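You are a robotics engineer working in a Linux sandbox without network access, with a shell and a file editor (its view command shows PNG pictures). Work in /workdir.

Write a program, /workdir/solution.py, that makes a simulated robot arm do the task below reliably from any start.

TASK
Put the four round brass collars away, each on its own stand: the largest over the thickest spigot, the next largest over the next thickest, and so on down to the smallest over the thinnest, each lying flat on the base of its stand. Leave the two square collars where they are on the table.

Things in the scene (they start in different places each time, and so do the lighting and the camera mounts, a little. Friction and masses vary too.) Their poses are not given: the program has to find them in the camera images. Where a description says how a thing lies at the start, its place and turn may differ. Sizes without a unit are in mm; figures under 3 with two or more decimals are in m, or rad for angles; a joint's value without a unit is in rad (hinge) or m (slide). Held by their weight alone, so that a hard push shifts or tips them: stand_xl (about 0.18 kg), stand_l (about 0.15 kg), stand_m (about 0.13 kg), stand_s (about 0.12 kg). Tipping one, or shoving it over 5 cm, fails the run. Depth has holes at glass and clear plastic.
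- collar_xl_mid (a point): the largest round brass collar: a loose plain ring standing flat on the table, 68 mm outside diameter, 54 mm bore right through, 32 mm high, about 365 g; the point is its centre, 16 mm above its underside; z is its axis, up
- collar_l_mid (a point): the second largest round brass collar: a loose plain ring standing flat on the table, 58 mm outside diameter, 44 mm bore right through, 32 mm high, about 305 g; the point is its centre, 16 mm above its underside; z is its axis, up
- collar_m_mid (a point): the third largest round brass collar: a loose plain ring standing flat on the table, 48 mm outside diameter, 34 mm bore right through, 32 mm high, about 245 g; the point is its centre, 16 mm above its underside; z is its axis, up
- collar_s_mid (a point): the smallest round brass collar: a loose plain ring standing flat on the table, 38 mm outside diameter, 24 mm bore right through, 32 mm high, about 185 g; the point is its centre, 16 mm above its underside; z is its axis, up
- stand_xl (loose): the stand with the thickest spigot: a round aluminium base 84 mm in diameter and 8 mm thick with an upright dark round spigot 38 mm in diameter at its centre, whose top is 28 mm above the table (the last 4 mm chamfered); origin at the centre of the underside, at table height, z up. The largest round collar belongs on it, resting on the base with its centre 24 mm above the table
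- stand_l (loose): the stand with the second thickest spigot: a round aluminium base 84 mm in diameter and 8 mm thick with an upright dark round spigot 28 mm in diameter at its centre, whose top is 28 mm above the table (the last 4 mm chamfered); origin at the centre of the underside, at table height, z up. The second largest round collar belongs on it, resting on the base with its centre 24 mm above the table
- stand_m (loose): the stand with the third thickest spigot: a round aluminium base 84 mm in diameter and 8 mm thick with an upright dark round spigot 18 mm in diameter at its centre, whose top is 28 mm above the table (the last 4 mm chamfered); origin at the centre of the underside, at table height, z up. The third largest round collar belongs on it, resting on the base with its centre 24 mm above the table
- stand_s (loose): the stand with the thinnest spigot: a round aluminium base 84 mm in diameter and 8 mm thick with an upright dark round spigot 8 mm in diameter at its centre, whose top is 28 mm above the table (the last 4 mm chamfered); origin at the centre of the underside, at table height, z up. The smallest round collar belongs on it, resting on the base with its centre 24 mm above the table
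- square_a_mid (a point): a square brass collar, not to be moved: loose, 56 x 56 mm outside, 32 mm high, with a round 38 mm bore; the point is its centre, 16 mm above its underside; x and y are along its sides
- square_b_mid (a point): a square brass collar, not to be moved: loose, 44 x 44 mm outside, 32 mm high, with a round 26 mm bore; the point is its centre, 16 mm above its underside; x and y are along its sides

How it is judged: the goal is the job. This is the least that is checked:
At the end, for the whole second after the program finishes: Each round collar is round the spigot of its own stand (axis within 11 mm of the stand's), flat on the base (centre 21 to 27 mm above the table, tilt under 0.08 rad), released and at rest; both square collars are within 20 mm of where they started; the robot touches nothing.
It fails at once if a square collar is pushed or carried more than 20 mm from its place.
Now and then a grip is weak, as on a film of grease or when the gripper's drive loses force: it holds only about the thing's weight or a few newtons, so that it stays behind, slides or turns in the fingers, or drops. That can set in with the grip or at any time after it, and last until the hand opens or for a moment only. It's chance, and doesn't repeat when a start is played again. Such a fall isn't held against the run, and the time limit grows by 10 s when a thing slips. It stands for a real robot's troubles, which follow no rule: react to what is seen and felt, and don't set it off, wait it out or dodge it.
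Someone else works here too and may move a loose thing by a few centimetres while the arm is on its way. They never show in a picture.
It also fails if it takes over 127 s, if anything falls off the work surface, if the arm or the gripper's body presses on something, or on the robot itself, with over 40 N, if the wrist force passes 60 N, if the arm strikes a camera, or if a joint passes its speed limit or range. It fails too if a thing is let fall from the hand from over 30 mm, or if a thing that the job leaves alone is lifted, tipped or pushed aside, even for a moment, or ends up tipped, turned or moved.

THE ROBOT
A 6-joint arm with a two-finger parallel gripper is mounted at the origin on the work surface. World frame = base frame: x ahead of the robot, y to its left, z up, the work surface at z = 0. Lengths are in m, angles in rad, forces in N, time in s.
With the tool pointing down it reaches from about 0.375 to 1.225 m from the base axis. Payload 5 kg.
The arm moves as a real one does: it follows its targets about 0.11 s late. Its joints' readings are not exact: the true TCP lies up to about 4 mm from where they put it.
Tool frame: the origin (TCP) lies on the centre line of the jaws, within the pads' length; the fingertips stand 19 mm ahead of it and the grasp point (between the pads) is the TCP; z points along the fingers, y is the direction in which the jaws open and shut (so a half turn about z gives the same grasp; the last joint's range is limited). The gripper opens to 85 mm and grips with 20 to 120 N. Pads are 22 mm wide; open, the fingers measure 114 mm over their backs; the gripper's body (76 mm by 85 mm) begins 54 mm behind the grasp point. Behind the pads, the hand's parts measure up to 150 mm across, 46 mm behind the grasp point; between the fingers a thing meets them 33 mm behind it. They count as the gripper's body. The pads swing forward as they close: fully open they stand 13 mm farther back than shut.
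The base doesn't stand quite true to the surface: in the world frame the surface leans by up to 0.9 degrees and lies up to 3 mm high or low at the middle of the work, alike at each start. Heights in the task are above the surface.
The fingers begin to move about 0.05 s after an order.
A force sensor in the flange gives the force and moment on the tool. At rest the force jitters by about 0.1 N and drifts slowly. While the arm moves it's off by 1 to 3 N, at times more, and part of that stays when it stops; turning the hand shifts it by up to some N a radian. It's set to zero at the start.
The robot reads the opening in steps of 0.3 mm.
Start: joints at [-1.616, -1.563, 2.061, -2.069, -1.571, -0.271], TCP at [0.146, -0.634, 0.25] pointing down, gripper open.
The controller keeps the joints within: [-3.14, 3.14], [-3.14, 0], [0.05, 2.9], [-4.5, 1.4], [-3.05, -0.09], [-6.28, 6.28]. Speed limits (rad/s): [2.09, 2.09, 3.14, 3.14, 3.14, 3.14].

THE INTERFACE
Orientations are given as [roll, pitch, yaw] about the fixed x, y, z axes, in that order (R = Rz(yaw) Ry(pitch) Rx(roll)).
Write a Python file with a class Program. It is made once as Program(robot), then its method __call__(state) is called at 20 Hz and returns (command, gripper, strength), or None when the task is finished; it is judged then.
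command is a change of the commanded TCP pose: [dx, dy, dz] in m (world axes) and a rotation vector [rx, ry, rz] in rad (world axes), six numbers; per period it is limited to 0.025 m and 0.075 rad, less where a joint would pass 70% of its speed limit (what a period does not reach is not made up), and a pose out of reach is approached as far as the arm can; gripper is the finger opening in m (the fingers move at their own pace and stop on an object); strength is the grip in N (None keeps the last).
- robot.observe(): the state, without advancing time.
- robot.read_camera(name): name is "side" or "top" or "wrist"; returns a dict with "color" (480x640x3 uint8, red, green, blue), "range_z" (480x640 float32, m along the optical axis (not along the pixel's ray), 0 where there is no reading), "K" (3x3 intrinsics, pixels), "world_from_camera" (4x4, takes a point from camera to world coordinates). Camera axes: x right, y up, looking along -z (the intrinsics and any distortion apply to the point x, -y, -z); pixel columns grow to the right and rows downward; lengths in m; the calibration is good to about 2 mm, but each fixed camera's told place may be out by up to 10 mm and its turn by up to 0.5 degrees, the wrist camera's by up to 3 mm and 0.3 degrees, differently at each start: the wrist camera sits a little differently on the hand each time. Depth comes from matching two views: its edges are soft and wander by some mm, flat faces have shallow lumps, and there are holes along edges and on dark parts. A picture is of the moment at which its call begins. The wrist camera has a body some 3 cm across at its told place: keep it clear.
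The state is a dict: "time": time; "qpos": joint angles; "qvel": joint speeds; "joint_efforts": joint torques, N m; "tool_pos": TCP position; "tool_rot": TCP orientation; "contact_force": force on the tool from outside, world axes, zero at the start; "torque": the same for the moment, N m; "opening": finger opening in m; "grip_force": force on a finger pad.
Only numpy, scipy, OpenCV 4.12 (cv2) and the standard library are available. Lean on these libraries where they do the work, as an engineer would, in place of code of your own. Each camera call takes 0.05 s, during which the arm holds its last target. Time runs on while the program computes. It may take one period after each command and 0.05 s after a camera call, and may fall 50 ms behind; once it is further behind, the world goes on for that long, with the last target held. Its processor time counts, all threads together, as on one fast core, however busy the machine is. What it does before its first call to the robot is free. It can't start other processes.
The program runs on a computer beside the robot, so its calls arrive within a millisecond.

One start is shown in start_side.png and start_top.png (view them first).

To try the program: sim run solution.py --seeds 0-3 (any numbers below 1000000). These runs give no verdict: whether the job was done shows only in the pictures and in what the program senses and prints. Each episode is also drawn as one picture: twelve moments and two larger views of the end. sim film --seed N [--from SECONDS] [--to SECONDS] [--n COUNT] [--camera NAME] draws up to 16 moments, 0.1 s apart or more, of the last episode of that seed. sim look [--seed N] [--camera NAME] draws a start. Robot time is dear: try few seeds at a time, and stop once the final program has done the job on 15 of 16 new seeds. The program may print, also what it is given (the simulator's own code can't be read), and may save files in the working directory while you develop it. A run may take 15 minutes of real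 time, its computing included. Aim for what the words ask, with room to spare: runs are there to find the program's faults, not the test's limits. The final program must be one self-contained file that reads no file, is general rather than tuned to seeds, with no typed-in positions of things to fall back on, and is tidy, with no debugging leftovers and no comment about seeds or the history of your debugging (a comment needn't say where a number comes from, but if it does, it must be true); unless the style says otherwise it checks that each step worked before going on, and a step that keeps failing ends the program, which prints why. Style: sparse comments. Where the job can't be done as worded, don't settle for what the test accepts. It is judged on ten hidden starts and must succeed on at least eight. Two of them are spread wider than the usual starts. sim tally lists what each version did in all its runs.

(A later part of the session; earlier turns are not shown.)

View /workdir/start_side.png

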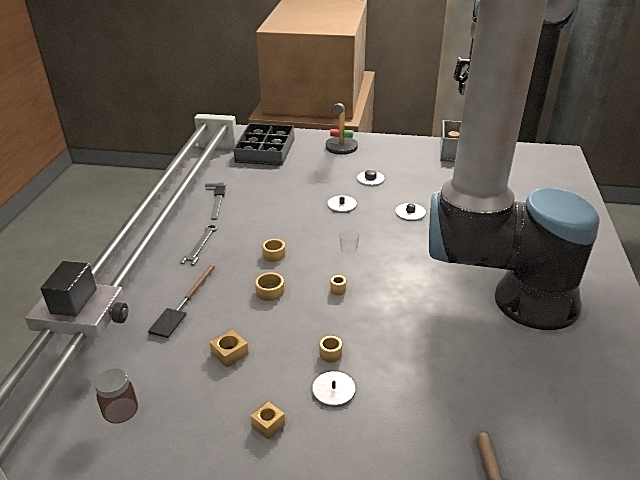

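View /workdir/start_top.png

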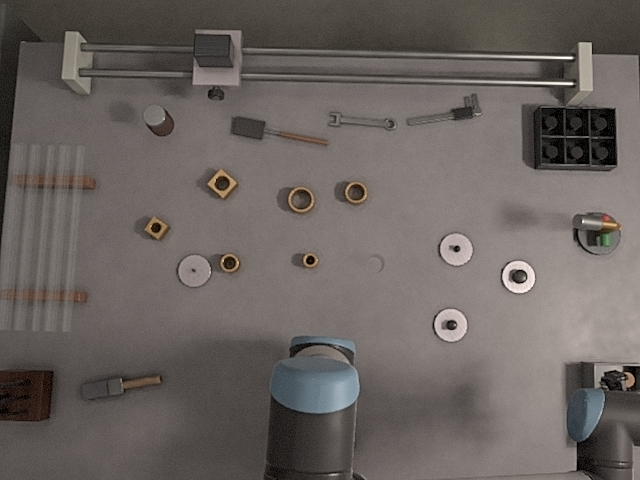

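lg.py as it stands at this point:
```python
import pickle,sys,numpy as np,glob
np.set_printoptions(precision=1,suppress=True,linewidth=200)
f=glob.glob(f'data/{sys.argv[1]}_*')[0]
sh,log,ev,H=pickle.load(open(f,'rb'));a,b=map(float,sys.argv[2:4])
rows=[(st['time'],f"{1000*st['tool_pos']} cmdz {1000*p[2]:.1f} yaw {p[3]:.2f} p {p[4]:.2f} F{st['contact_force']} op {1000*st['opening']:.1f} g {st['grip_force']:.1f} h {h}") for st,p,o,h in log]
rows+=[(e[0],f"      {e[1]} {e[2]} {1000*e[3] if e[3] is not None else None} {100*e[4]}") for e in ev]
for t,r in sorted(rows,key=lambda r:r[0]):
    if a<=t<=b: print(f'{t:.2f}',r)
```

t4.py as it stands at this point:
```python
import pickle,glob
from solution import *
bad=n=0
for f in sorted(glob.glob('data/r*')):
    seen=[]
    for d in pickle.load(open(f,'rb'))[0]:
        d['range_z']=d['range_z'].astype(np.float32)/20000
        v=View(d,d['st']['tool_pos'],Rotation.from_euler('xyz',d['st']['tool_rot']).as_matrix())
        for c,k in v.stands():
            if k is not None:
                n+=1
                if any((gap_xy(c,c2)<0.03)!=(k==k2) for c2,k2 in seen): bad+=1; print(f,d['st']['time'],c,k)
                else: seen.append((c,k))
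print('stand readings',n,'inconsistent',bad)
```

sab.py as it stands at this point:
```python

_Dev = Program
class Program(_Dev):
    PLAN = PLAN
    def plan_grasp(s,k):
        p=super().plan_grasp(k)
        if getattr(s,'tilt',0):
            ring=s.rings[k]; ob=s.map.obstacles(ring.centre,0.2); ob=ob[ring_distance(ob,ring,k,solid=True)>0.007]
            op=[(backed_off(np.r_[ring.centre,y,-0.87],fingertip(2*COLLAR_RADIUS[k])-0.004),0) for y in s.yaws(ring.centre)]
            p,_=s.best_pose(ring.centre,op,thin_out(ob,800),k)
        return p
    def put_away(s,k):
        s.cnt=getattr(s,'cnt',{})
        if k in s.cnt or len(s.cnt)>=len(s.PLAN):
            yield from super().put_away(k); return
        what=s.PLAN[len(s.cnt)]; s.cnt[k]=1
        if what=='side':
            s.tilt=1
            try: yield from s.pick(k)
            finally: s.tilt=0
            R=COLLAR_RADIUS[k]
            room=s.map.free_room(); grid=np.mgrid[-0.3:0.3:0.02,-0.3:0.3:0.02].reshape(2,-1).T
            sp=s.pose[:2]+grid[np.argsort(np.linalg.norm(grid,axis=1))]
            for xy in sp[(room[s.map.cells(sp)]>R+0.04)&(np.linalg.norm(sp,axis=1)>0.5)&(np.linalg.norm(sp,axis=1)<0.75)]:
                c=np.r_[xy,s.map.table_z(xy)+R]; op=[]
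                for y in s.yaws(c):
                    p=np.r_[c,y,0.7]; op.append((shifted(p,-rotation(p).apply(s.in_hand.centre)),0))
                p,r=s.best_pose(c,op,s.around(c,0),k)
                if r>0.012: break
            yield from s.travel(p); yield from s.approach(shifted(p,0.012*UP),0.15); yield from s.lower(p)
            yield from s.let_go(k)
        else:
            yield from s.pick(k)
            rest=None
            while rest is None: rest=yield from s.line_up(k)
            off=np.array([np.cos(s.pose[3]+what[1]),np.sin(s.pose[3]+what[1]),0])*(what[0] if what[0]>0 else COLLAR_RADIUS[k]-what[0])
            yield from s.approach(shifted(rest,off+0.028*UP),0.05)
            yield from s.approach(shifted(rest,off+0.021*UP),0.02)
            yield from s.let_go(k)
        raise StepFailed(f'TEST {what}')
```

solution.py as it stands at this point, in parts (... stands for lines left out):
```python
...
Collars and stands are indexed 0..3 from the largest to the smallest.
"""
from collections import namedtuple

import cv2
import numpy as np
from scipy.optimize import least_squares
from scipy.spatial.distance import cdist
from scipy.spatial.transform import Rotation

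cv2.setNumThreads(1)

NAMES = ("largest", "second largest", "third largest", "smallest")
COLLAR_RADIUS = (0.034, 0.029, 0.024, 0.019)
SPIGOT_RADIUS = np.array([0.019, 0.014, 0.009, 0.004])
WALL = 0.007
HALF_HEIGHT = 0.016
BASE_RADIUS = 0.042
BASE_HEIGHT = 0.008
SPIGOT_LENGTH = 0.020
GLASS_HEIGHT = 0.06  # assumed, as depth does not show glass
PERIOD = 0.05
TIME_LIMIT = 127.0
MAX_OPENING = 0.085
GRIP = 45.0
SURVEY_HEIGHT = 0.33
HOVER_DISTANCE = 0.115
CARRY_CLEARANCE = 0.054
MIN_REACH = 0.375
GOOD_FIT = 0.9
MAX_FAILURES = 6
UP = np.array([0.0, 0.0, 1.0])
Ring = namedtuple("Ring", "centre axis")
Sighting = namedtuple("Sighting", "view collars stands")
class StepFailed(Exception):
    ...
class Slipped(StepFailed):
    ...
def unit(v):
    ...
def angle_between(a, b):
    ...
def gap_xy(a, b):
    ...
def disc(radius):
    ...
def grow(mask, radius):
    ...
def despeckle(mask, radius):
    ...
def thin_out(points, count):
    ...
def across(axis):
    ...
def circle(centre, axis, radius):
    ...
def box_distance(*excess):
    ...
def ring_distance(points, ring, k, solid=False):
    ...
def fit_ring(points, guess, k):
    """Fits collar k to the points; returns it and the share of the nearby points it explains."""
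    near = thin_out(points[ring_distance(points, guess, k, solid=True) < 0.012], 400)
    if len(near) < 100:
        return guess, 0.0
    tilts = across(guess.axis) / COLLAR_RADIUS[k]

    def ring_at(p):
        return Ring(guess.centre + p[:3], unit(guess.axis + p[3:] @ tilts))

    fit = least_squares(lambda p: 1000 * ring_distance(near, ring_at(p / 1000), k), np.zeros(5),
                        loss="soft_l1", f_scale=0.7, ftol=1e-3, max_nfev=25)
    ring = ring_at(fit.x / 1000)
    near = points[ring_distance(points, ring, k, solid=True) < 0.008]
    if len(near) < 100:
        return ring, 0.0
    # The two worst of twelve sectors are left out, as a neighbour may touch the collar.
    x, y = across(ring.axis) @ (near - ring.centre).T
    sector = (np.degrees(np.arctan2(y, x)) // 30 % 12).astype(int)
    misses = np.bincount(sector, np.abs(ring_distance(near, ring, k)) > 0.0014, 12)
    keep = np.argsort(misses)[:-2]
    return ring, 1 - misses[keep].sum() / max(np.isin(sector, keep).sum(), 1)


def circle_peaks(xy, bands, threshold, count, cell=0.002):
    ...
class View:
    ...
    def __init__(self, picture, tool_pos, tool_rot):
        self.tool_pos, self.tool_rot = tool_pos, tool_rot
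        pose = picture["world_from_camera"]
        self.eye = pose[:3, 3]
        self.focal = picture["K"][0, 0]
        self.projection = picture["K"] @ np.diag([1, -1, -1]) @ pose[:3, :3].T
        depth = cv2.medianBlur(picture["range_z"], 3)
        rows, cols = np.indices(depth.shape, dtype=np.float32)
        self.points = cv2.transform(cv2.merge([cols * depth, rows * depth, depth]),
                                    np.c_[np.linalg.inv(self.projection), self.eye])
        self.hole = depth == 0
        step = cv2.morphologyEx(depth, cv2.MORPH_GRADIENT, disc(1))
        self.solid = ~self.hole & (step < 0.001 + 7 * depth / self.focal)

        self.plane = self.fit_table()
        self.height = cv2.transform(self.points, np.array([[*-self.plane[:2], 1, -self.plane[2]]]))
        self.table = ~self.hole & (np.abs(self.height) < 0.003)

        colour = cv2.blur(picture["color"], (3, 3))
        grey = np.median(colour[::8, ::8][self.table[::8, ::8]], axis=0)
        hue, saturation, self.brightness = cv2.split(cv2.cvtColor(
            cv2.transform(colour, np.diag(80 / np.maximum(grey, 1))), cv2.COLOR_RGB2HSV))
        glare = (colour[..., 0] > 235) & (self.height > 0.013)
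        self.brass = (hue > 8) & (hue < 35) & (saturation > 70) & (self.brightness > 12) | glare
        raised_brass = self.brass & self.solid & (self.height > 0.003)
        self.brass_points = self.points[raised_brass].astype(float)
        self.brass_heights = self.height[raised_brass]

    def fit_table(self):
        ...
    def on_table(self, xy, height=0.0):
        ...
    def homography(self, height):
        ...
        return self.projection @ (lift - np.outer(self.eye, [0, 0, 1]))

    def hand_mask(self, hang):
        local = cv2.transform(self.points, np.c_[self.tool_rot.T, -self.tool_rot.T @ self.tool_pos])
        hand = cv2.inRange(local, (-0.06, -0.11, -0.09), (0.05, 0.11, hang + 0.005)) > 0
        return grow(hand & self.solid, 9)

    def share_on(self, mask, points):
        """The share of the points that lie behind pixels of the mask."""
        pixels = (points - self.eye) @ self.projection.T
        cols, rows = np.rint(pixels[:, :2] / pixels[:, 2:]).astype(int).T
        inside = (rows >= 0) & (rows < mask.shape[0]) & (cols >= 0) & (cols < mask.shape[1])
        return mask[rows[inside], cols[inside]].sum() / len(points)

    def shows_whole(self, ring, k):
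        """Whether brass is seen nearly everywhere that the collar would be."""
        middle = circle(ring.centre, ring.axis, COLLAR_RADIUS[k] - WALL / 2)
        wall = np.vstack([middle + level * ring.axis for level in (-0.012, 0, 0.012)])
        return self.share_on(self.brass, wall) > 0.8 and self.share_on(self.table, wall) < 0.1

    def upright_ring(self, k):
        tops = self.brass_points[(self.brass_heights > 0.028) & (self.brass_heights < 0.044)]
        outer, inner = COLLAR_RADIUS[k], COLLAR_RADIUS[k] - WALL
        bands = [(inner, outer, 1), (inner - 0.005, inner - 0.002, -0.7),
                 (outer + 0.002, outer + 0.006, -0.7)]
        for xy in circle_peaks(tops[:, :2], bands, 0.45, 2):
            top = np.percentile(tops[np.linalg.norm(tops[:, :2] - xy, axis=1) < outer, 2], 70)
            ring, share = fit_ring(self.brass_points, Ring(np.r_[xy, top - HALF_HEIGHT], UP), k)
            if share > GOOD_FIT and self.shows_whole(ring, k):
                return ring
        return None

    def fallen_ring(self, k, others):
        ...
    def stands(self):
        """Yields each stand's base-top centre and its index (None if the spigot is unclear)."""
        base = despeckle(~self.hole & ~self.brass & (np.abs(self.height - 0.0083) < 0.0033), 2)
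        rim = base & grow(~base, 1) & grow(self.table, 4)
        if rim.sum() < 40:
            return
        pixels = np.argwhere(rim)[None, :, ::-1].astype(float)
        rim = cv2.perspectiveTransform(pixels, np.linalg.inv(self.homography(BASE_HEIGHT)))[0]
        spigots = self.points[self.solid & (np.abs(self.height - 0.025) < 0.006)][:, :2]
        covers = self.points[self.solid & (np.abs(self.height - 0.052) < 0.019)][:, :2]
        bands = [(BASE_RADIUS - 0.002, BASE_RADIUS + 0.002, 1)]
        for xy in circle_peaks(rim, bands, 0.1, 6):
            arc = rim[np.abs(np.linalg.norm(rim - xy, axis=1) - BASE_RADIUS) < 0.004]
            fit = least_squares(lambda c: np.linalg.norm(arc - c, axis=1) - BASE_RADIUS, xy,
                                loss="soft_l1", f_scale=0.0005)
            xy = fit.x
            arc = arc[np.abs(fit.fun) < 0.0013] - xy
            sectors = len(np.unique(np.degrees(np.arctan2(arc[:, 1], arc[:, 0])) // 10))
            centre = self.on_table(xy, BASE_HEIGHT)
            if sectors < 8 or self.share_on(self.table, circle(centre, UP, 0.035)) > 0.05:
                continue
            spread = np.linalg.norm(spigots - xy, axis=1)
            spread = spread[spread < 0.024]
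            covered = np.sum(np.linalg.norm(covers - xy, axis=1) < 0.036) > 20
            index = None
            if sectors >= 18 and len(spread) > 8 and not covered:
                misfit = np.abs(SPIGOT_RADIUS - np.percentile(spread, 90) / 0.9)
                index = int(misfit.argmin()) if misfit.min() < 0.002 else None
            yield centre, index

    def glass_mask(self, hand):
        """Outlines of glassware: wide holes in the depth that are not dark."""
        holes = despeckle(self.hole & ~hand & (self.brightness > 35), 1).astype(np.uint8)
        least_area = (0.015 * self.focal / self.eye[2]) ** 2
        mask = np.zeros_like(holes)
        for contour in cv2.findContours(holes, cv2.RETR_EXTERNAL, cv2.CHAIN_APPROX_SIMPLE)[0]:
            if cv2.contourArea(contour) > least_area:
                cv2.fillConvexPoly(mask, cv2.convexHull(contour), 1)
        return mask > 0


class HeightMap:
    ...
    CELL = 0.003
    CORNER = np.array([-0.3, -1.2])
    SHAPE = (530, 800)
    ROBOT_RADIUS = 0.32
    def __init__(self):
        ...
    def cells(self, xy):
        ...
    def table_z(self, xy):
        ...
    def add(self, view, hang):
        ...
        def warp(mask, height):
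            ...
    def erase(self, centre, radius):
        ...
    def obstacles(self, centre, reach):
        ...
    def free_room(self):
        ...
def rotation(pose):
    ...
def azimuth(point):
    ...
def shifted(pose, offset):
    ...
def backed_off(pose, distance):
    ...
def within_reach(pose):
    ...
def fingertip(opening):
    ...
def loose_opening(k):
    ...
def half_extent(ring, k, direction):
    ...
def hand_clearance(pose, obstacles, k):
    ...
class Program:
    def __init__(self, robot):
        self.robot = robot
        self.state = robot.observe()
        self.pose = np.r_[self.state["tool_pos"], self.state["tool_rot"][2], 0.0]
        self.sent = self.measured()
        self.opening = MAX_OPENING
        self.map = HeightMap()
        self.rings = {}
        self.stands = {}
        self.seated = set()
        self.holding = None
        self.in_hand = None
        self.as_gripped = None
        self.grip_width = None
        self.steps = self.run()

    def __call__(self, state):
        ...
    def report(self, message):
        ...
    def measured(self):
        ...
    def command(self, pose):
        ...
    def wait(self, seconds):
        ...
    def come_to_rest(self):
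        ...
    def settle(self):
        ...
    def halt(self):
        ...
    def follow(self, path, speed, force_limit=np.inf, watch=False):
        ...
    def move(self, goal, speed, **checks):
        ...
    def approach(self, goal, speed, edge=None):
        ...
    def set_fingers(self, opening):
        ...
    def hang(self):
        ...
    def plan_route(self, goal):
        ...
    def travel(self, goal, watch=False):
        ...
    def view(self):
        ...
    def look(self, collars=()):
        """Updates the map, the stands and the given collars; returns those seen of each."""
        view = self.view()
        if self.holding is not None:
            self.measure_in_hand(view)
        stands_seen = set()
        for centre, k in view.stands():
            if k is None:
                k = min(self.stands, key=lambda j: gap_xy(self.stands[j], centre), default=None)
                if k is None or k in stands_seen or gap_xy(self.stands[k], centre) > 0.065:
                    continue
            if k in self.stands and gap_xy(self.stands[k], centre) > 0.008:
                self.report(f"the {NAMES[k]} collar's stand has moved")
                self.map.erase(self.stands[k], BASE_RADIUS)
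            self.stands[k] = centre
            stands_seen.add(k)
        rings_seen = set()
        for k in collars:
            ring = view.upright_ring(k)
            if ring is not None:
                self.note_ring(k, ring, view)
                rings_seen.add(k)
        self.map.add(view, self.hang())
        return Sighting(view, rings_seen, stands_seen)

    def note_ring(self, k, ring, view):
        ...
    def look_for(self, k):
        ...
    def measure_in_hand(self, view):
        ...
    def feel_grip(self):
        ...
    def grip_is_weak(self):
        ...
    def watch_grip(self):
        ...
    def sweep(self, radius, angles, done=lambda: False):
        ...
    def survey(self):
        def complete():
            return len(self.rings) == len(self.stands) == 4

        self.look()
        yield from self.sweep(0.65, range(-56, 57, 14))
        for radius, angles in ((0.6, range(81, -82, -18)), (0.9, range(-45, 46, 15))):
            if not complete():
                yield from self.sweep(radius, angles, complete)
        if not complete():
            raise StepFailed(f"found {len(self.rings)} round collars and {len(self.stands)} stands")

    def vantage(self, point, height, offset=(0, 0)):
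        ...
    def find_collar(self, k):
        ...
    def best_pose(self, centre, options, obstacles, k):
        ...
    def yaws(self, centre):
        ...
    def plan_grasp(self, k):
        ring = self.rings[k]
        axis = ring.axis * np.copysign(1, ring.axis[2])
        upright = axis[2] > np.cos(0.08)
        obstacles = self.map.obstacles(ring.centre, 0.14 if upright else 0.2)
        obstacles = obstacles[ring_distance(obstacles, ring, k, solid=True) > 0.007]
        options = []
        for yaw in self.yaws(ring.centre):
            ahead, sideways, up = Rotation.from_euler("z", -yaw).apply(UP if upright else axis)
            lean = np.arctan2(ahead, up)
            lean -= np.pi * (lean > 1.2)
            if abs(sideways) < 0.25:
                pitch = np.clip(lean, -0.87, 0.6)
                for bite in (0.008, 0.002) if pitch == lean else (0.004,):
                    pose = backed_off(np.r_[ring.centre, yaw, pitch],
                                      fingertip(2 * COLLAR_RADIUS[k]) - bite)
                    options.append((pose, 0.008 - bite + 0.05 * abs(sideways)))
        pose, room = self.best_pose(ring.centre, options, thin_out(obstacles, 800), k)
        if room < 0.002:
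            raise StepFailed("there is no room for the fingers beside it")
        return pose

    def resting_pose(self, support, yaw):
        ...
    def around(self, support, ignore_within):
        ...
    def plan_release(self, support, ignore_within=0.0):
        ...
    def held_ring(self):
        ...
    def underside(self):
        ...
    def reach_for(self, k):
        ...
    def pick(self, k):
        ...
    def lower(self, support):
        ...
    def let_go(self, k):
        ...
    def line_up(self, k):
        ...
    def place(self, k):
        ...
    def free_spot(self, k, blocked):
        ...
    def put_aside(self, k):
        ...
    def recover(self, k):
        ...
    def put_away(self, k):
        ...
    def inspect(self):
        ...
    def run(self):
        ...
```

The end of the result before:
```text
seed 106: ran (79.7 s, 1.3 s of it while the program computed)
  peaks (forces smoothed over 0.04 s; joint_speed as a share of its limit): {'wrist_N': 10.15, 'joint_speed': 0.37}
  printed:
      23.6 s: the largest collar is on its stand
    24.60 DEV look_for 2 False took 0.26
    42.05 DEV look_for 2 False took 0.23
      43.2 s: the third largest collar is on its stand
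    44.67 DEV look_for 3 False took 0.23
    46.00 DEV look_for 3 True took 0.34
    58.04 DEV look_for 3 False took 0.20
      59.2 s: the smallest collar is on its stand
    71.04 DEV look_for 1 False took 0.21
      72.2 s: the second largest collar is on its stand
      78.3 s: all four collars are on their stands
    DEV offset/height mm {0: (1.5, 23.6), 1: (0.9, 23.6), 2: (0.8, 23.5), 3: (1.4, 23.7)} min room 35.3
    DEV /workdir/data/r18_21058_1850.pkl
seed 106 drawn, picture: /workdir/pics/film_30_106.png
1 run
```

```bash
cd /workdir; cat > t5.py <<'EOF'
import pickle,glob
from solution import *
np.set_printoptions(precision=3,suppress=True)
sh,log,ev,H=pickle.load(open(glob.glob('data/r18_*')[0],'rb'))
ims=[]
for t,k in ((24.6,2),(42.05,2),(44.67,3),(71.04,1)):
    d=dict(min(sh,key=lambda d:abs(d['st']['time']-t))); d['range_z']=d['range_z'].astype(np.float32)/20000
    v=View(d,d['st']['tool_pos'],Rotation.from_euler('xyz',d['st']['tool_rot']).as_matrix())
    e=min([e for e in ev if e[1]=='ring' and e[2]==k and e[0]>t],key=lambda e:e[0])
    r,sh_=fit_ring(v.brass_points,Ring(e[3],e[4]),k)
    m=circle(r.centre,r.axis,COLLAR_RADIUS[k]-WALL/2); w=np.vstack([m+l*r.axis for l in (-.012,0,.012)])
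    on=(np.abs(ring_distance(v.points.reshape(-1,3),r,k))<0.0015).reshape(480,640)&(v.height>0.01)
    c=cv2.blur(d['color'],(3,3));grey=np.median(c[v.table],axis=0);hsv=cv2.cvtColor(cv2.transform(c,np.diag(80/grey)),cv2.COLOR_RGB2HSV)
    print(d['st']['time'],k,sh_,v.share_on(v.brass,w),v.share_on(v.table,w),v.brass[on].mean(),grey,np.percentile(hsv[on],[2,10,50,90],axis=0).T.tolist())
    h=cv2.applyColorMap(np.clip(v.height/0.045*255,0,255).astype(np.uint8),cv2.COLORMAP_TURBO);h[v.hole]=0
    a=d['color'][...,::-1].copy();b=a.copy();b[v.brass]=(0,255,0);b[v.brass&~v.solid]=(0,0,255)
    ims.append(np.hstack([cv2.resize(x[130:330,200:400],None,fx=2,fy=2) for x in (a,b,h)]))
cv2.imwrite('pics/m.png',np.vstack(ims))
EOF
python3 t5.py
```

View /workdir/pics/m.png

```text
24.6 2 0.9995410738871042 0.7847222222222222 0.0 0.7078678970373968 [133. 124. 119.] [[15.0, 17.0, 18.0, 19.0], [40.34, 56.0, 90.0, 114.0], [48.0, 57.0, 68.0, 84.0]]
42.05 2 0.9667673716012084 0.7638888888888888 0.0 0.6226415094339622 [130. 121. 116.] [[16.0, 17.0, 18.0, 19.0], [24.0, 49.0, 85.0, 114.0], [47.0, 52.0, 73.0, 85.0]]
44.675 3 1.0 0.7430555555555556 0.0 0.6886731391585761 [131. 121. 117.] [[16.0, 17.0, 19.0, 20.0], [41.0, 50.0, 86.0, 112.0], [45.0, 49.0, 67.0, 84.0]]
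71.0417 1 0.9873793615441723 0.7916666666666666 0.0 0.6629234868671489 [132. 123. 118.] [[16.0, 17.0, 18.0, 19.0], [28.0, 50.0, 87.0, 114.0], [45.0, 54.0, 73.0, 85.0]]
```

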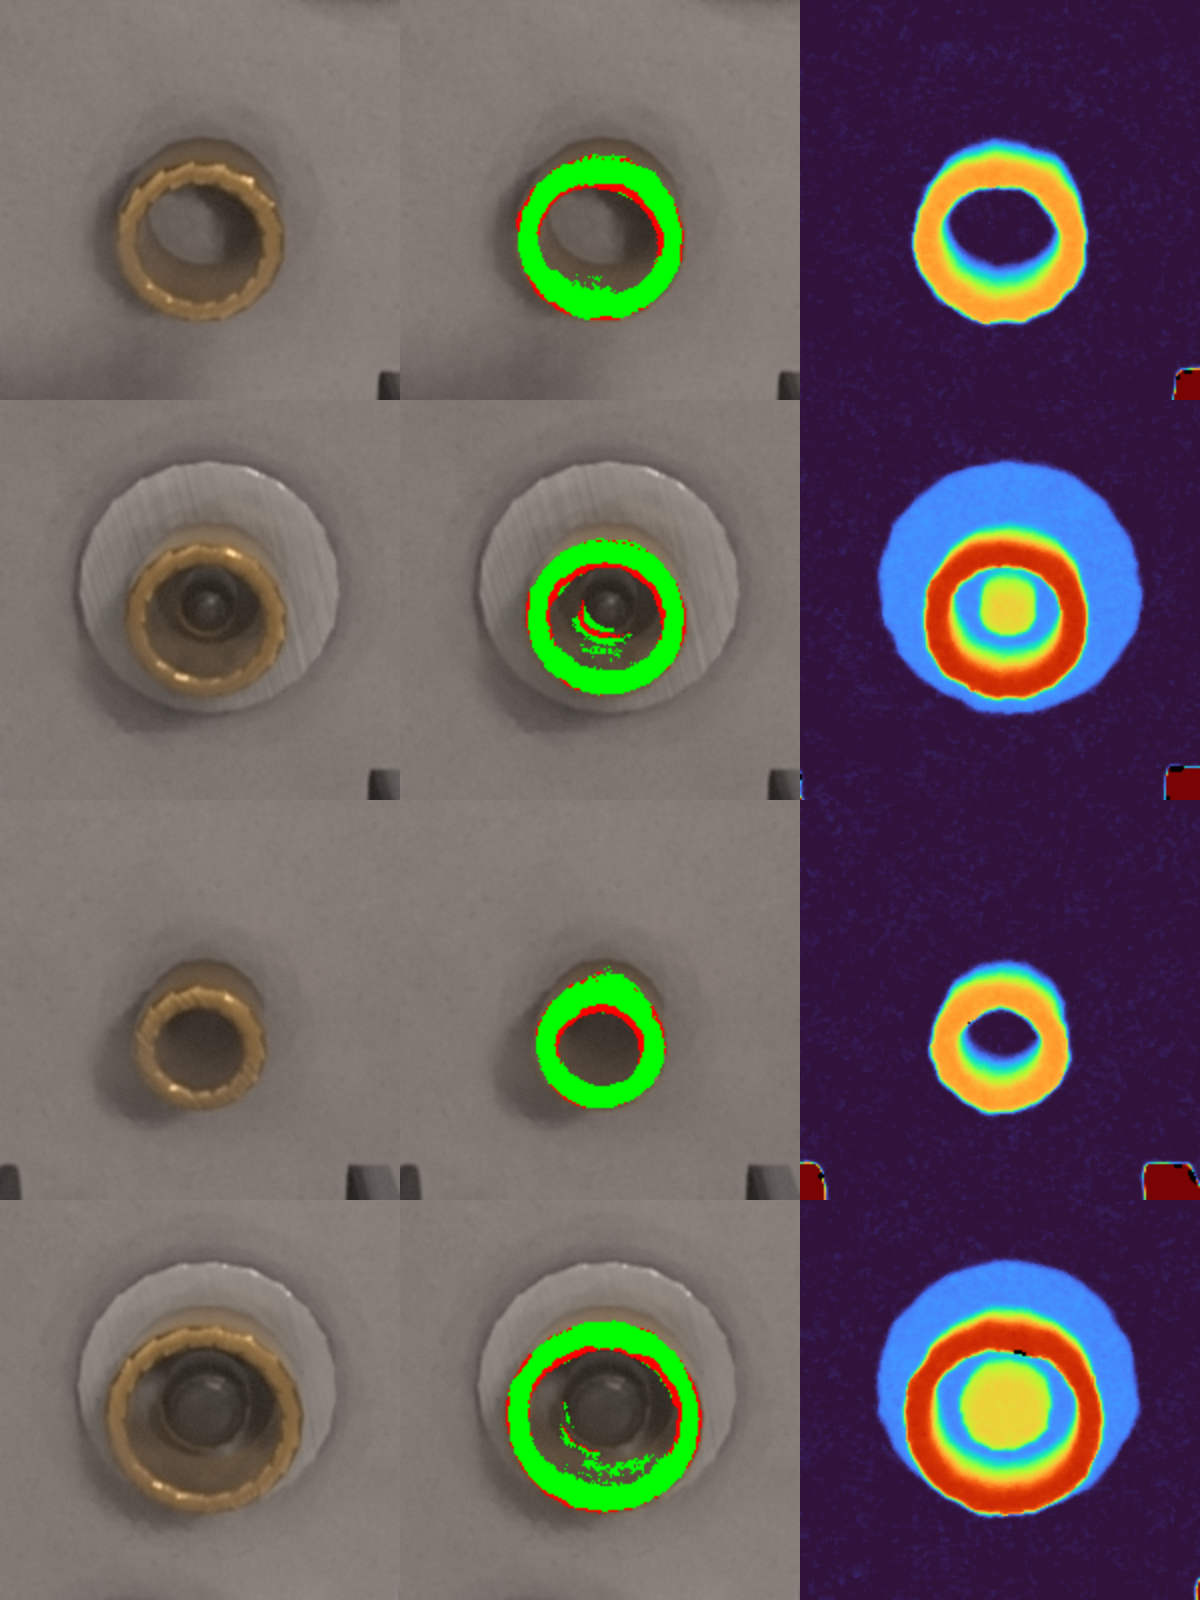

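```bash
cd /workdir; python3 - <<'EOF'
s=open('solution.py').read()
def rep(a,b):
    global s
    assert s.count(a)==1,(s.count(a),a)
    s=s.replace(a,b)
def between(a,b): return s[s.index(a):s.index(b)]
rep(between("        glare = (colour","        raised_brass ="),'''        yellow = (hue > 8) & (hue < 35)
        # Brass looks pale where it mirrors the table or a lamp; the bases mirror brass in turn.
        pale = yellow & (saturation > 35) & (self.brightness > 35) | (colour[..., 0] > 235)
        self.brass = (yellow & (saturation > 70) & (self.brightness > 12)
                      | pale & (self.height > 0.013))
''')
rep(between("    def share_on(","    def upright_ring("),'''    def pixels(self, points):
        """Rows and columns of those points that fall within the picture."""
        projected = (points - self.eye) @ self.projection.T
        cols, rows = np.rint(projected[:, :2] / projected[:, 2:]).astype(int).T
        inside = (rows >= 0) & (rows < self.hole.shape[0]) & (cols >= 0) & (cols < self.hole.shape[1])
        return rows[inside], cols[inside]

    def shows_whole(self, ring, k):
        """Whether the collar's surface is seen nearly everywhere that it should be."""
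        middle = circle(ring.centre, ring.axis, COLLAR_RADIUS[k] - WALL / 2)
        wall = np.vstack([middle + level * ring.axis for level in (-0.012, 0, 0.012)])
        seen = self.points[self.pixels(wall)]
        return np.sum(np.abs(ring_distance(seen, ring, k)) < 0.003) > 0.75 * len(wall)

''')
rep('''        inside = (rows >= 0) & (rows < self.hole.shape[0]) & (cols >= 0) & (cols < self.hole.shape[1])
''','''        inside = (rows >= 0) & (rows < len(self.hole)) & (cols >= 0) & (cols < len(self.hole.T))
''')
rep("self.share_on(self.table, circle(centre, UP, 0.035)) > 0.05","self.table[self.pixels(circle(centre, UP, 0.035))].sum() > 2")
rep('''    near = points[ring_distance(points, ring, k, solid=True) < 0.008]
''','''    in_bore = ring_distance(points, ring, k, solid=True) < 0  # where a spigot may stand
    near = points[ring_distance(points, ring, k) < np.where(in_bore, 0.005, 0.008)]
''')
open('solution.py','w').write(s)
EOF
cat > t6.py <<'EOF'
import pickle,glob
from solution import *
from multiprocessing import Pool
np.set_printoptions(precision=3,suppress=True,linewidth=160)
def cover(v,ring,k):
    m=circle(ring.centre,ring.axis,COLLAR_RADIUS[k]-WALL/2); w=np.vstack([m+l*ring.axis for l in (-.012,0,.012)])
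    return np.sum(np.abs(ring_distance(v.points[v.pixels(w)],ring,k))<0.003)/len(w)
def job(f):
    sh,log,ev,H=pickle.load(open(f,'rb')); good=[];bad=[];hand=[];close=[]; n=int(f.split('/r')[1].split('_')[0])
    for d in sh:
        d['range_z']=d['range_z'].astype(np.float32)/20000; t=d['st']['time']
        v=View(d,d['st']['tool_pos'],Rotation.from_euler('xyz',d['st']['tool_rot']).as_matrix())
        for e in ev:
            if abs(e[0]-t)<0.01 and e[1]=='ring':
                r,s=fit_ring(v.brass_points,Ring(e[3],e[4]),e[2]); (close if v.tool_pos[2]<0.3 else good).append((s,cover(v,r,e[2]),n,t,e[2],r.axis[2]))
            if abs(e[0]-t)<0.01 and e[1]=='hand':
                k=int(np.argmin(abs(2*np.array(COLLAR_RADIUS)-0.0015-d['st']['opening'])))
                p=(v.brass_points-v.tool_pos)@v.tool_rot;p=p[abs(p[:,1])<COLLAR_RADIUS[k]+.005]
                r,s=fit_ring(p,Ring(e[3],e[4]),k);hand.append((s,1000*np.linalg.norm(r.centre-e[3]),n,t))
        if d['st']['grip_force']>1: continue
        tops=v.brass_points[(v.brass_heights>0.028)&(v.brass_heights<0.044)]
        for k in range(4):
            o=COLLAR_RADIUS[k]
            for xy in circle_peaks(tops[:,:2],[(o-WALL,o,1)],0.2,6):
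                top=np.percentile(tops[np.linalg.norm(tops[:,:2]-xy,axis=1)<o,2],70)
                r,s=fit_ring(v.brass_points,Ring(np.r_[xy,top-HALF_HEIGHT],UP),k)
                if not any(e[1]=='ring' and e[2]==k and gap_xy(e[3],r.centre)<0.012 for e in ev): bad.append((s,cover(v,r,k),n,t,k,*r.centre[:2]))
    return good,close,bad,hand
with Pool(4) as p: R=p.map(job,sorted(glob.glob('data/r*')))
good,close,bad,hand=[np.array(sum((r[i] for r in R),[])) for i in range(4)]
for name,g in(('survey',good),('close',close)):
    print(name,len(g));print(g[np.argsort(g[:,0])[:4]]);print(g[np.argsort(g[:,1])[:4]])
b=bad[bad[:,1]>0.7];print('bad',len(bad));print(b[np.argsort(-b[:,0])[:8]])
print('hand',len(hand),hand[np.argsort(hand[:,0])[:4]],hand[:,1].max())
EOF
OMP_NUM_THREADS=1 OPENBLAS_NUM_THREADS=1 python3 t6.py;  python3 t5.py 2>/dev/null | head -0; sed -i 's/r=None/r=v.fallen_ring(k,{})/' t3.py;  OMP_NUM_THREADS=1 OPENBLAS_NUM_THREADS=1 python3 t3.py | grep -v "(1\.\|(0.75"
```

```text
survey 92
[[ 0.929  0.986 16.     6.3    2.     1.   ]
 [ 0.954  0.986 12.     8.825  3.     1.   ]
 [ 0.96   1.    12.     3.908  1.     1.   ]
 [ 0.962  1.    16.     3.85   2.     1.   ]]
[[ 0.994  0.521  3.     6.35   2.     1.   ]
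 [ 0.988  0.562  2.     7.592  0.     1.   ]
 [ 0.99   0.792 16.     6.3    0.     1.   ]
 [ 0.988  0.924 15.     3.85   0.     1.   ]]
close 80
[[ 0.945  1.     6.    75.042  0.     1.   ]
 [ 0.966  1.    18.    73.     1.     1.   ]
 [ 0.967  1.     4.    25.333  3.     1.   ]
 [ 0.979  1.     5.    50.775  2.     1.   ]]
[[ 1.     0.972  5.    66.942  0.     0.006]
 [ 1.     0.972  5.    68.642  0.     0.001]
 [ 0.999  0.979  5.    64.425  0.     0.009]
 [ 1.     0.986  5.    25.875  2.     0.001]]
bad 1827
[[ 0.923  0.771  5.    23.575  1.     0.402  0.341]
 [ 0.894  0.701 17.    17.983  0.     0.421  0.339]
 [ 0.855  0.993  7.     6.458  0.     0.654  0.11 ]
 [ 0.84   1.    16.     7.617  1.     0.617  0.327]
 [ 0.835  0.972  8.    39.742  3.     0.496  0.086]
 [ 0.828  0.931  2.    10.042  2.     0.53   0.421]
 [ 0.828  0.736  8.    39.742  2.     0.498  0.093]
 [ 0.823  1.    11.     6.317  1.     0.655  0.075]]
hand 176 [[ 0.987  0.08  17.    23.033]
 [ 0.987  0.086 17.    15.583]
 [ 0.987  0.097 17.    26.633]
 [ 0.988  0.103 17.    22.233]] 0.18140659344952142
data/r11_22610_6967.pkl
  None rings [2, 2, 2, 3] stands [3, 3, 3, 3] spread 3 r=[0.46, 0.64, 0.53, 0.56, 0.56, 0.43, 0.56, 0.56]
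  (0.4, 0.4, 0.4) rings [2, 2, 2, 3] stands [3, 3, 3, 3] spread 3
data/r12_24573_9833.pkl
  None rings [2, 3, 2, 3] stands [3, 1, 2, 2] spread 2 r=[0.44, 0.64, 0.52, 0.6, 0.61, 0.69, 0.58, 0.62]
  (0.4, 0.4, 0.4) rings [2, 3, 2, 3] stands [3, 1, 2, 2] spread 2
data/r15_26311_5270.pkl
  None rings [2, 1, 2, 3] stands [3, 3, 2, 2] spread 5 r=[0.5, 0.48, 0.64, 0.44, 0.56, 0.56, 0.68, 0.67]
  (0.4, 0.4, 0.4) rings [2, 1, 2, 3] stands [3, 3, 2, 2] spread 5
data/r16_26313_7513.pkl
  None rings [3, 2, 3, 3] stands [2, 3, 2, 3] spread 4 r=[0.56, 0.49, 0.68, 0.68, 0.65, 0.43, 0.71, 0.59]
  (0.4, 0.4, 0.4) rings [3, 2, 3, 3] stands [2, 3, 2, 3] spread 4
data/r2_9135_172.pkl
  None rings [2, 2, 2, 2] stands [3, 3, 3, 3] spread 3 r=[0.45, 0.53, 0.53, 0.64, 0.43, 0.71, 0.67, 0.59]
  (0.4, 0.4, 0.4) rings [2, 2, 2, 2] stands [3, 3, 3, 3] spread 3
data/r3_9134_2551.pkl
  None rings [3, 3, 2, 2] stands [2, 3, 3, 2] spread 3 r=[0.58, 0.64, 0.45, 0.68, 0.5, 0.59, 0.6, 0.47]
  (0.4, 0.4, 0.4) rings [3, 3, 2, 2] stands [2, 3, 3, 2] spread 3
data/r7_6276_8920.pkl
  None rings [2, 2, 3, 2] stands [3, 3, 3, 3] spread 4 r=[0.55, 0.46, 0.66, 0.44, 0.63, 0.56, 0.43, 0.62]
  (0.4, 0.4, 0.4) rings [2, 2, 3, 2] stands [3, 3, 3, 3] spread 4
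data/r9_6277_8412.pkl
  None rings [3, 2, 2, 2] stands [2, 3, 3, 1] spread 4 r=[0.66, 0.54, 0.48, 0.65, 0.48, 0.44, 0.61, 0.68]
  (0.4, 0.4, 0.4) rings [3, 2, 2, 2] stands [2, 3, 3, 1] spread 4
```

```bash
cd /workdir; sed -i 's/> 0.75 \* len(wall)/> 0.85 * len(wall)/' solution.py; python3 - <<'EOF'
s=open('sab.py').read()
s=s.replace("yield from s.lower(p)","yield from s.approach(shifted(p,0.0005*UP),0.02)")
s=s.replace("""            rest=None
            while rest is None: rest=yield from s.line_up(k)
""","""            while not (yield from s.line_up(k)): pass
            rest=s.resting_pose(s.stands[k],s.pose[3])
""")
open('sab.py','w').write(s)
EOF
cat solution.py devtail.py > dev.py; sim run dev.py --seeds 106; (cat solution.py devtail.py; echo "PLAN=[(0.018,1.0),'side']"; cat sab.py) > devsab.py; sim run devsab.py --seeds 17; python3 - <<'EOF'
import pickle,glob,numpy as np
sh,log,ev,H=pickle.load(open(glob.glob('/workdir/data/r19_*')[0],'rb'))
print([(round(l[0]['time'],1),int(1000*l[0]['tool_pos'][2])) for l in log if l[3]==2][::8])
EOF
```

```text
seed 106: ran (80.94 s, 0.79 s of it while the program computed)
  peaks (forces smoothed over 0.04 s; joint_speed as a share of its limit): {'wrist_N': 11.03, 'joint_speed': 0.36}
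  printed:
      24.5 s: the largest collar is on its stand
      41.2 s: the third largest collar is on its stand
      50.3 s: the second largest collar's stand has moved
      54.9 s: the smallest collar is on its stand
      60.2 s: trouble with the second largest collar: it is slipping in the fingers
      73.1 s: the second largest collar is on its stand
      79.5 s: all four collars are on their stands
    DEV offset/height mm {0: (1.4, 23.6), 1: (1.0, 23.6), 2: (1.0, 23.5), 3: (1.1, 23.6)} min room 22.8
    DEV /workdir/data/r19_25027_1850.pkl
seed 106 drawn, picture: /workdir/pics/film_31_106.png
1 run
seed 17: ran (104.27 s, 0.52 s of it while the program computed)
  peaks (forces smoothed over 0.04 s; joint_speed as a share of its limit): {'wrist_N': 13.2, 'joint_speed': 0.45}
  printed:
      24.7 s: trouble with the third largest collar: TEST (0.018, 1.0)
      26.0 s: trouble with the third largest collar: there is no room for the fingers beside it
      39.2 s: trouble with the smallest collar: TEST side
      68.3 s: the smallest collar is on its stand
      81.6 s: the largest collar is on its stand
      96.3 s: the second largest collar is on its stand
      96.3 s: trouble with the third largest collar: there is no room for the fingers beside it
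      98.6 s: trouble with the third largest collar: there is no room for the fingers beside it
     100.0 s: trouble with the third largest collar: there is no room for the fingers beside it
     101.4 s: trouble with the third largest collar: there is no room for the fingers beside it
     102.8 s: the largest collar's stand has moved
     102.8 s: giving up: the third largest collar keeps failing: there is no room for the fingers beside it
    DEV offset/height mm {0: (1.2, 23.7), 1: (0.6, 23.8), 2: (17.0, 32.8), 3: (0.3, 23.8)} min room -inf
    DEV /workdir/data/r20_29351_533.pkl
seed 17 drawn, picture: /workdir/pics/film_32_17.png
1 run
[(29.1, 25), (29.6, 34), (30.1, 58), (30.5, 80), (31.0, 80), (31.5, 79), (31.9, 79), (32.4, 79), (32.9, 79), (33.4, 79), (33.9, 79), (34.3, 89), (34.8, 124), (35.3, 128), (35.8, 128), (36.2, 112), (36.6, 76), (37.0, 60), (37.4, 58), (37.8, 50), (38.2, 41), (38.6, 34), (39.0, 33)]
```

```bash
cd /workdir; python3 lg.py r20 24 27 | grep -E "ring|plan"; cat > t7.py <<'EOF'
import pickle,glob
from solution import *
np.set_printoptions(precision=3,suppress=True)
ims=[]
for f,t in (('r19',50.3),('r20',102.8)):
    sh,log,ev,H=pickle.load(open(glob.glob(f'data/{f}_*')[0],'rb'))
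    for d in sorted(sh,key=lambda d:abs(d['st']['time']-t))[:1]:
        d=dict(d); d['range_z']=d['range_z'].astype(np.float32)/20000
        v=View(d,d['st']['tool_pos'],Rotation.from_euler('xyz',d['st']['tool_rot']).as_matrix())
        a=d['color'][...,::-1].copy()
        for c,k in v.stands():
            print(f,d['st']['time'],c,k); r,cc=v.pixels(circle(c,UP,0.042)); 
            for p in zip(cc,r): cv2.circle(a,tuple(map(int,p)),2,(0,255,0),-1)
        h=cv2.applyColorMap(np.clip(v.height/0.045*255,0,255).astype(np.uint8),cv2.COLORMAP_TURBO);h[v.hole]=0
        ims.append(np.hstack([a,h]))
cv2.imwrite('pics/m.png',np.vstack(ims))
EOF
python3 t7.py
```

View /workdir/pics/m.png

```text
25.99       ring 2 [ 363.  -237.5   34.4] [-44.2  18.9  87.7]
25.99       plan 2 None -inf
r19 50.325 [ 0.566 -0.209  0.01 ] None
r19 50.325 [ 0.505 -0.1    0.011] 1
r20 102.8417 [ 0.377 -0.247  0.01 ] None
r20 102.8417 [ 0.615 -0.251  0.011] 0
```

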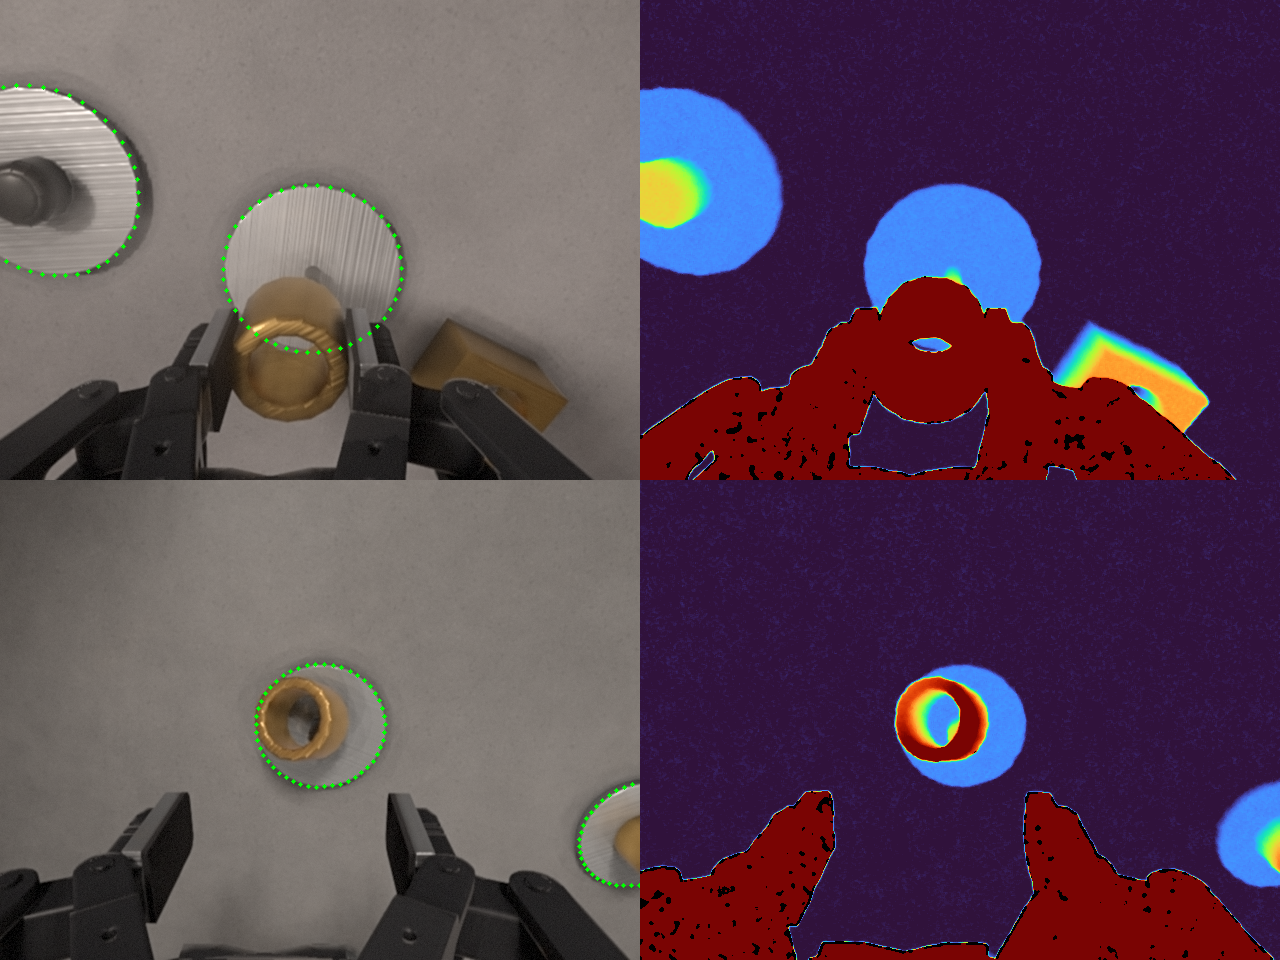

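```bash
cd /workdir; python3 - <<'EOF'
s=open('solution.py').read()
def rep(a,b):
    global s
    assert s.count(a)==1,(s.count(a),a)
    s=s.replace(a,b)
def between(a,b): return s[s.index(a):s.index(b)]
rep(between("            if sectors < 8 or","    def glass_mask"),'''            # A short arc fixes the centre well only from close above.
            enough = sectors >= (8 if np.linalg.norm(centre - self.tool_pos) < 0.13 else 18)
            if enough and self.table[self.pixels(circle(centre, UP, 0.035))].sum() <= 2:
                yield centre, self.spigot_index(centre) if sectors >= 18 else None

    def spigot_index(self, centre):
        """Which spigot stands on the base, if it is bare and wholly in the picture."""
        outline = circle(centre + 2 * HALF_HEIGHT * UP, UP, 0.025)
        raised = self.solid & (self.height > 0.019) & (self.height < 0.07)
        spread = np.linalg.norm(self.points[raised][:, :2] - centre[:2], axis=1)
        above_spigot = self.height[raised] > BASE_HEIGHT + SPIGOT_LENGTH + 0.005
        covered = np.sum(above_spigot & (spread < 0.036)) > 20
        spread = spread[spread < 0.024]
        if covered or len(spread) < 8 or len(self.pixels(outline)[0]) < len(outline):
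            return None
        misfit = np.abs(SPIGOT_RADIUS - np.percentile(spread, 90) / 0.9)
        return int(misfit.argmin()) if misfit.min() < 0.002 else None

''')
rep('''        spigots = self.points[self.solid & (np.abs(self.height - 0.025) < 0.006)][:, :2]
        covers = self.points[self.solid & (np.abs(self.height - 0.052) < 0.019)][:, :2]
''','')
rep('''            if k is None:
                k = min(self.stands, key=lambda j: gap_xy(self.stands[j], centre), default=None)
                if k is None or k in stands_seen or gap_xy(self.stands[k], centre) > 0.065:
                    continue
''','''            if self.surveyed:
                nearest = min(self.stands, key=lambda j: gap_xy(self.stands[j], centre))
                if gap_xy(self.stands[nearest], centre) < 0.065:
                    k = nearest
            if k is None or k in stands_seen:
                continue
''')
rep('''        self.seated = set()
''','''        self.surveyed = False
        self.seated = set()
''')
rep('''            return len(self.rings) == len(self.stands) == 4
''','''            return (len(self.rings) == len(self.stands) == 4
                    and pdist(list(self.stands.values())).min() > BASE_RADIUS)
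''')
rep('''            raise StepFailed(f"found {len(self.rings)} round collars and {len(self.stands)} stands")
''','''            raise StepFailed(f"found {len(self.rings)} round collars and {len(self.stands)} stands")
        self.surveyed = True
''')
rep("import cdist\n","import cdist, pdist\n")
rep(between("            if abs(sideways) < 0.25:","        pose, room = self.best_pose(ring.centre"),'''            if abs(sideways) > 0.25:
                continue
            pitches = {np.clip(lean, -0.87, 0.6)} | ({lean / 2, 0.0} if abs(lean) < 0.7 else set())
            for pitch in pitches:
                # The bite is how far the fingertips pass the collar's centre.
                for bite in (0.008, 0.002) if abs(pitch - lean) < 0.15 else (0.004,):
                    pose = backed_off(np.r_[ring.centre, yaw, pitch],
                                      fingertip(2 * COLLAR_RADIUS[k]) - bite)
                    penalty = 0.008 - bite + 0.05 * abs(sideways) + 0.01 * abs(pitch - lean)
                    options.append((pose, penalty))
''')
open('solution.py','w').write(s)
EOF
awk 'length>100{print FILENAME": "FNR": "length}' solution.py; export OMP_NUM_THREADS=1 OPENBLAS_NUM_THREADS=1; python3 t4.py;  sed -i 's/r=v.fallen_ring(k,{})/r=None/' t3.py; python3 t3.py | grep None; (cat solution.py devtail.py; echo "PLAN=[(0.018,1.0)]"; cat sab.py) > devsab.py; sim run devsab.py --seeds 17
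```

```text
stand readings 133 inconsistent 0
  None rings [2, 2, 2, 3] stands [3, 3, 2, 2] spread 3 r=[0.46, 0.64, 0.53, 0.56, 0.56, 0.43, 0.56, 0.56]
  None rings [2, 3, 2, 3] stands [3, 1, 2, 2] spread 2 r=[0.44, 0.64, 0.52, 0.6, 0.61, 0.69, 0.58, 0.62]
  None rings [2, 1, 2, 3] stands [3, 3, 2, 2] spread 5 r=[0.5, 0.48, 0.64, 0.44, 0.56, 0.56, 0.68, 0.67]
  None rings [2, 2, 3, 3] stands [2, 3, 1, 3] spread 4 r=[0.56, 0.49, 0.68, 0.68, 0.65, 0.43, 0.7, 0.59]
  None rings [2, 2, 2, 2] stands [3, 3, 3, 2] spread 3 r=[0.45, 0.53, 0.53, 0.64, 0.43, 0.71, 0.67, 0.59]
  None rings [3, 3, 2, 2] stands [2, 2, 3, 2] spread 3 r=[0.58, 0.64, 0.45, 0.68, 0.5, 0.59, 0.6, 0.47]
  None rings [2, 2, 3, 2] stands [2, 3, 3, 3] spread 4 r=[0.55, 0.46, 0.66, 0.44, 0.63, 0.56, 0.43, 0.62]
  None rings [3, 2, 2, 2] stands [2, 3, 3, 1] spread 4 r=[0.66, 0.54, 0.48, 0.65, 0.48, 0.44, 0.61, 0.68]
seed 17: ran (74.31 s, 0.31 s of it while the program computed)
  peaks (forces smoothed over 0.04 s; joint_speed as a share of its limit): {'wrist_N': 12.92, 'joint_speed': 0.44}
  printed:
      24.6 s: trouble with the third largest collar: TEST (0.018, 1.0)
    25.83 DEV ring 2 shifted 11 mm, axis z 1.00
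      38.7 s: the smallest collar is on its stand
      53.0 s: the largest collar is on its stand
      67.6 s: the second largest collar is on its stand
      72.9 s: all four collars are on their stands
    DEV offset/height mm {0: (1.3, 23.5), 1: (0.6, 23.7), 2: (6.8, 23.5), 3: (0.7, 23.7)} min room 15.1
    DEV /workdir/data/r21_1883_533.pkl
seed 17 drawn, picture: /workdir/pics/film_33_17.png
1 run
```

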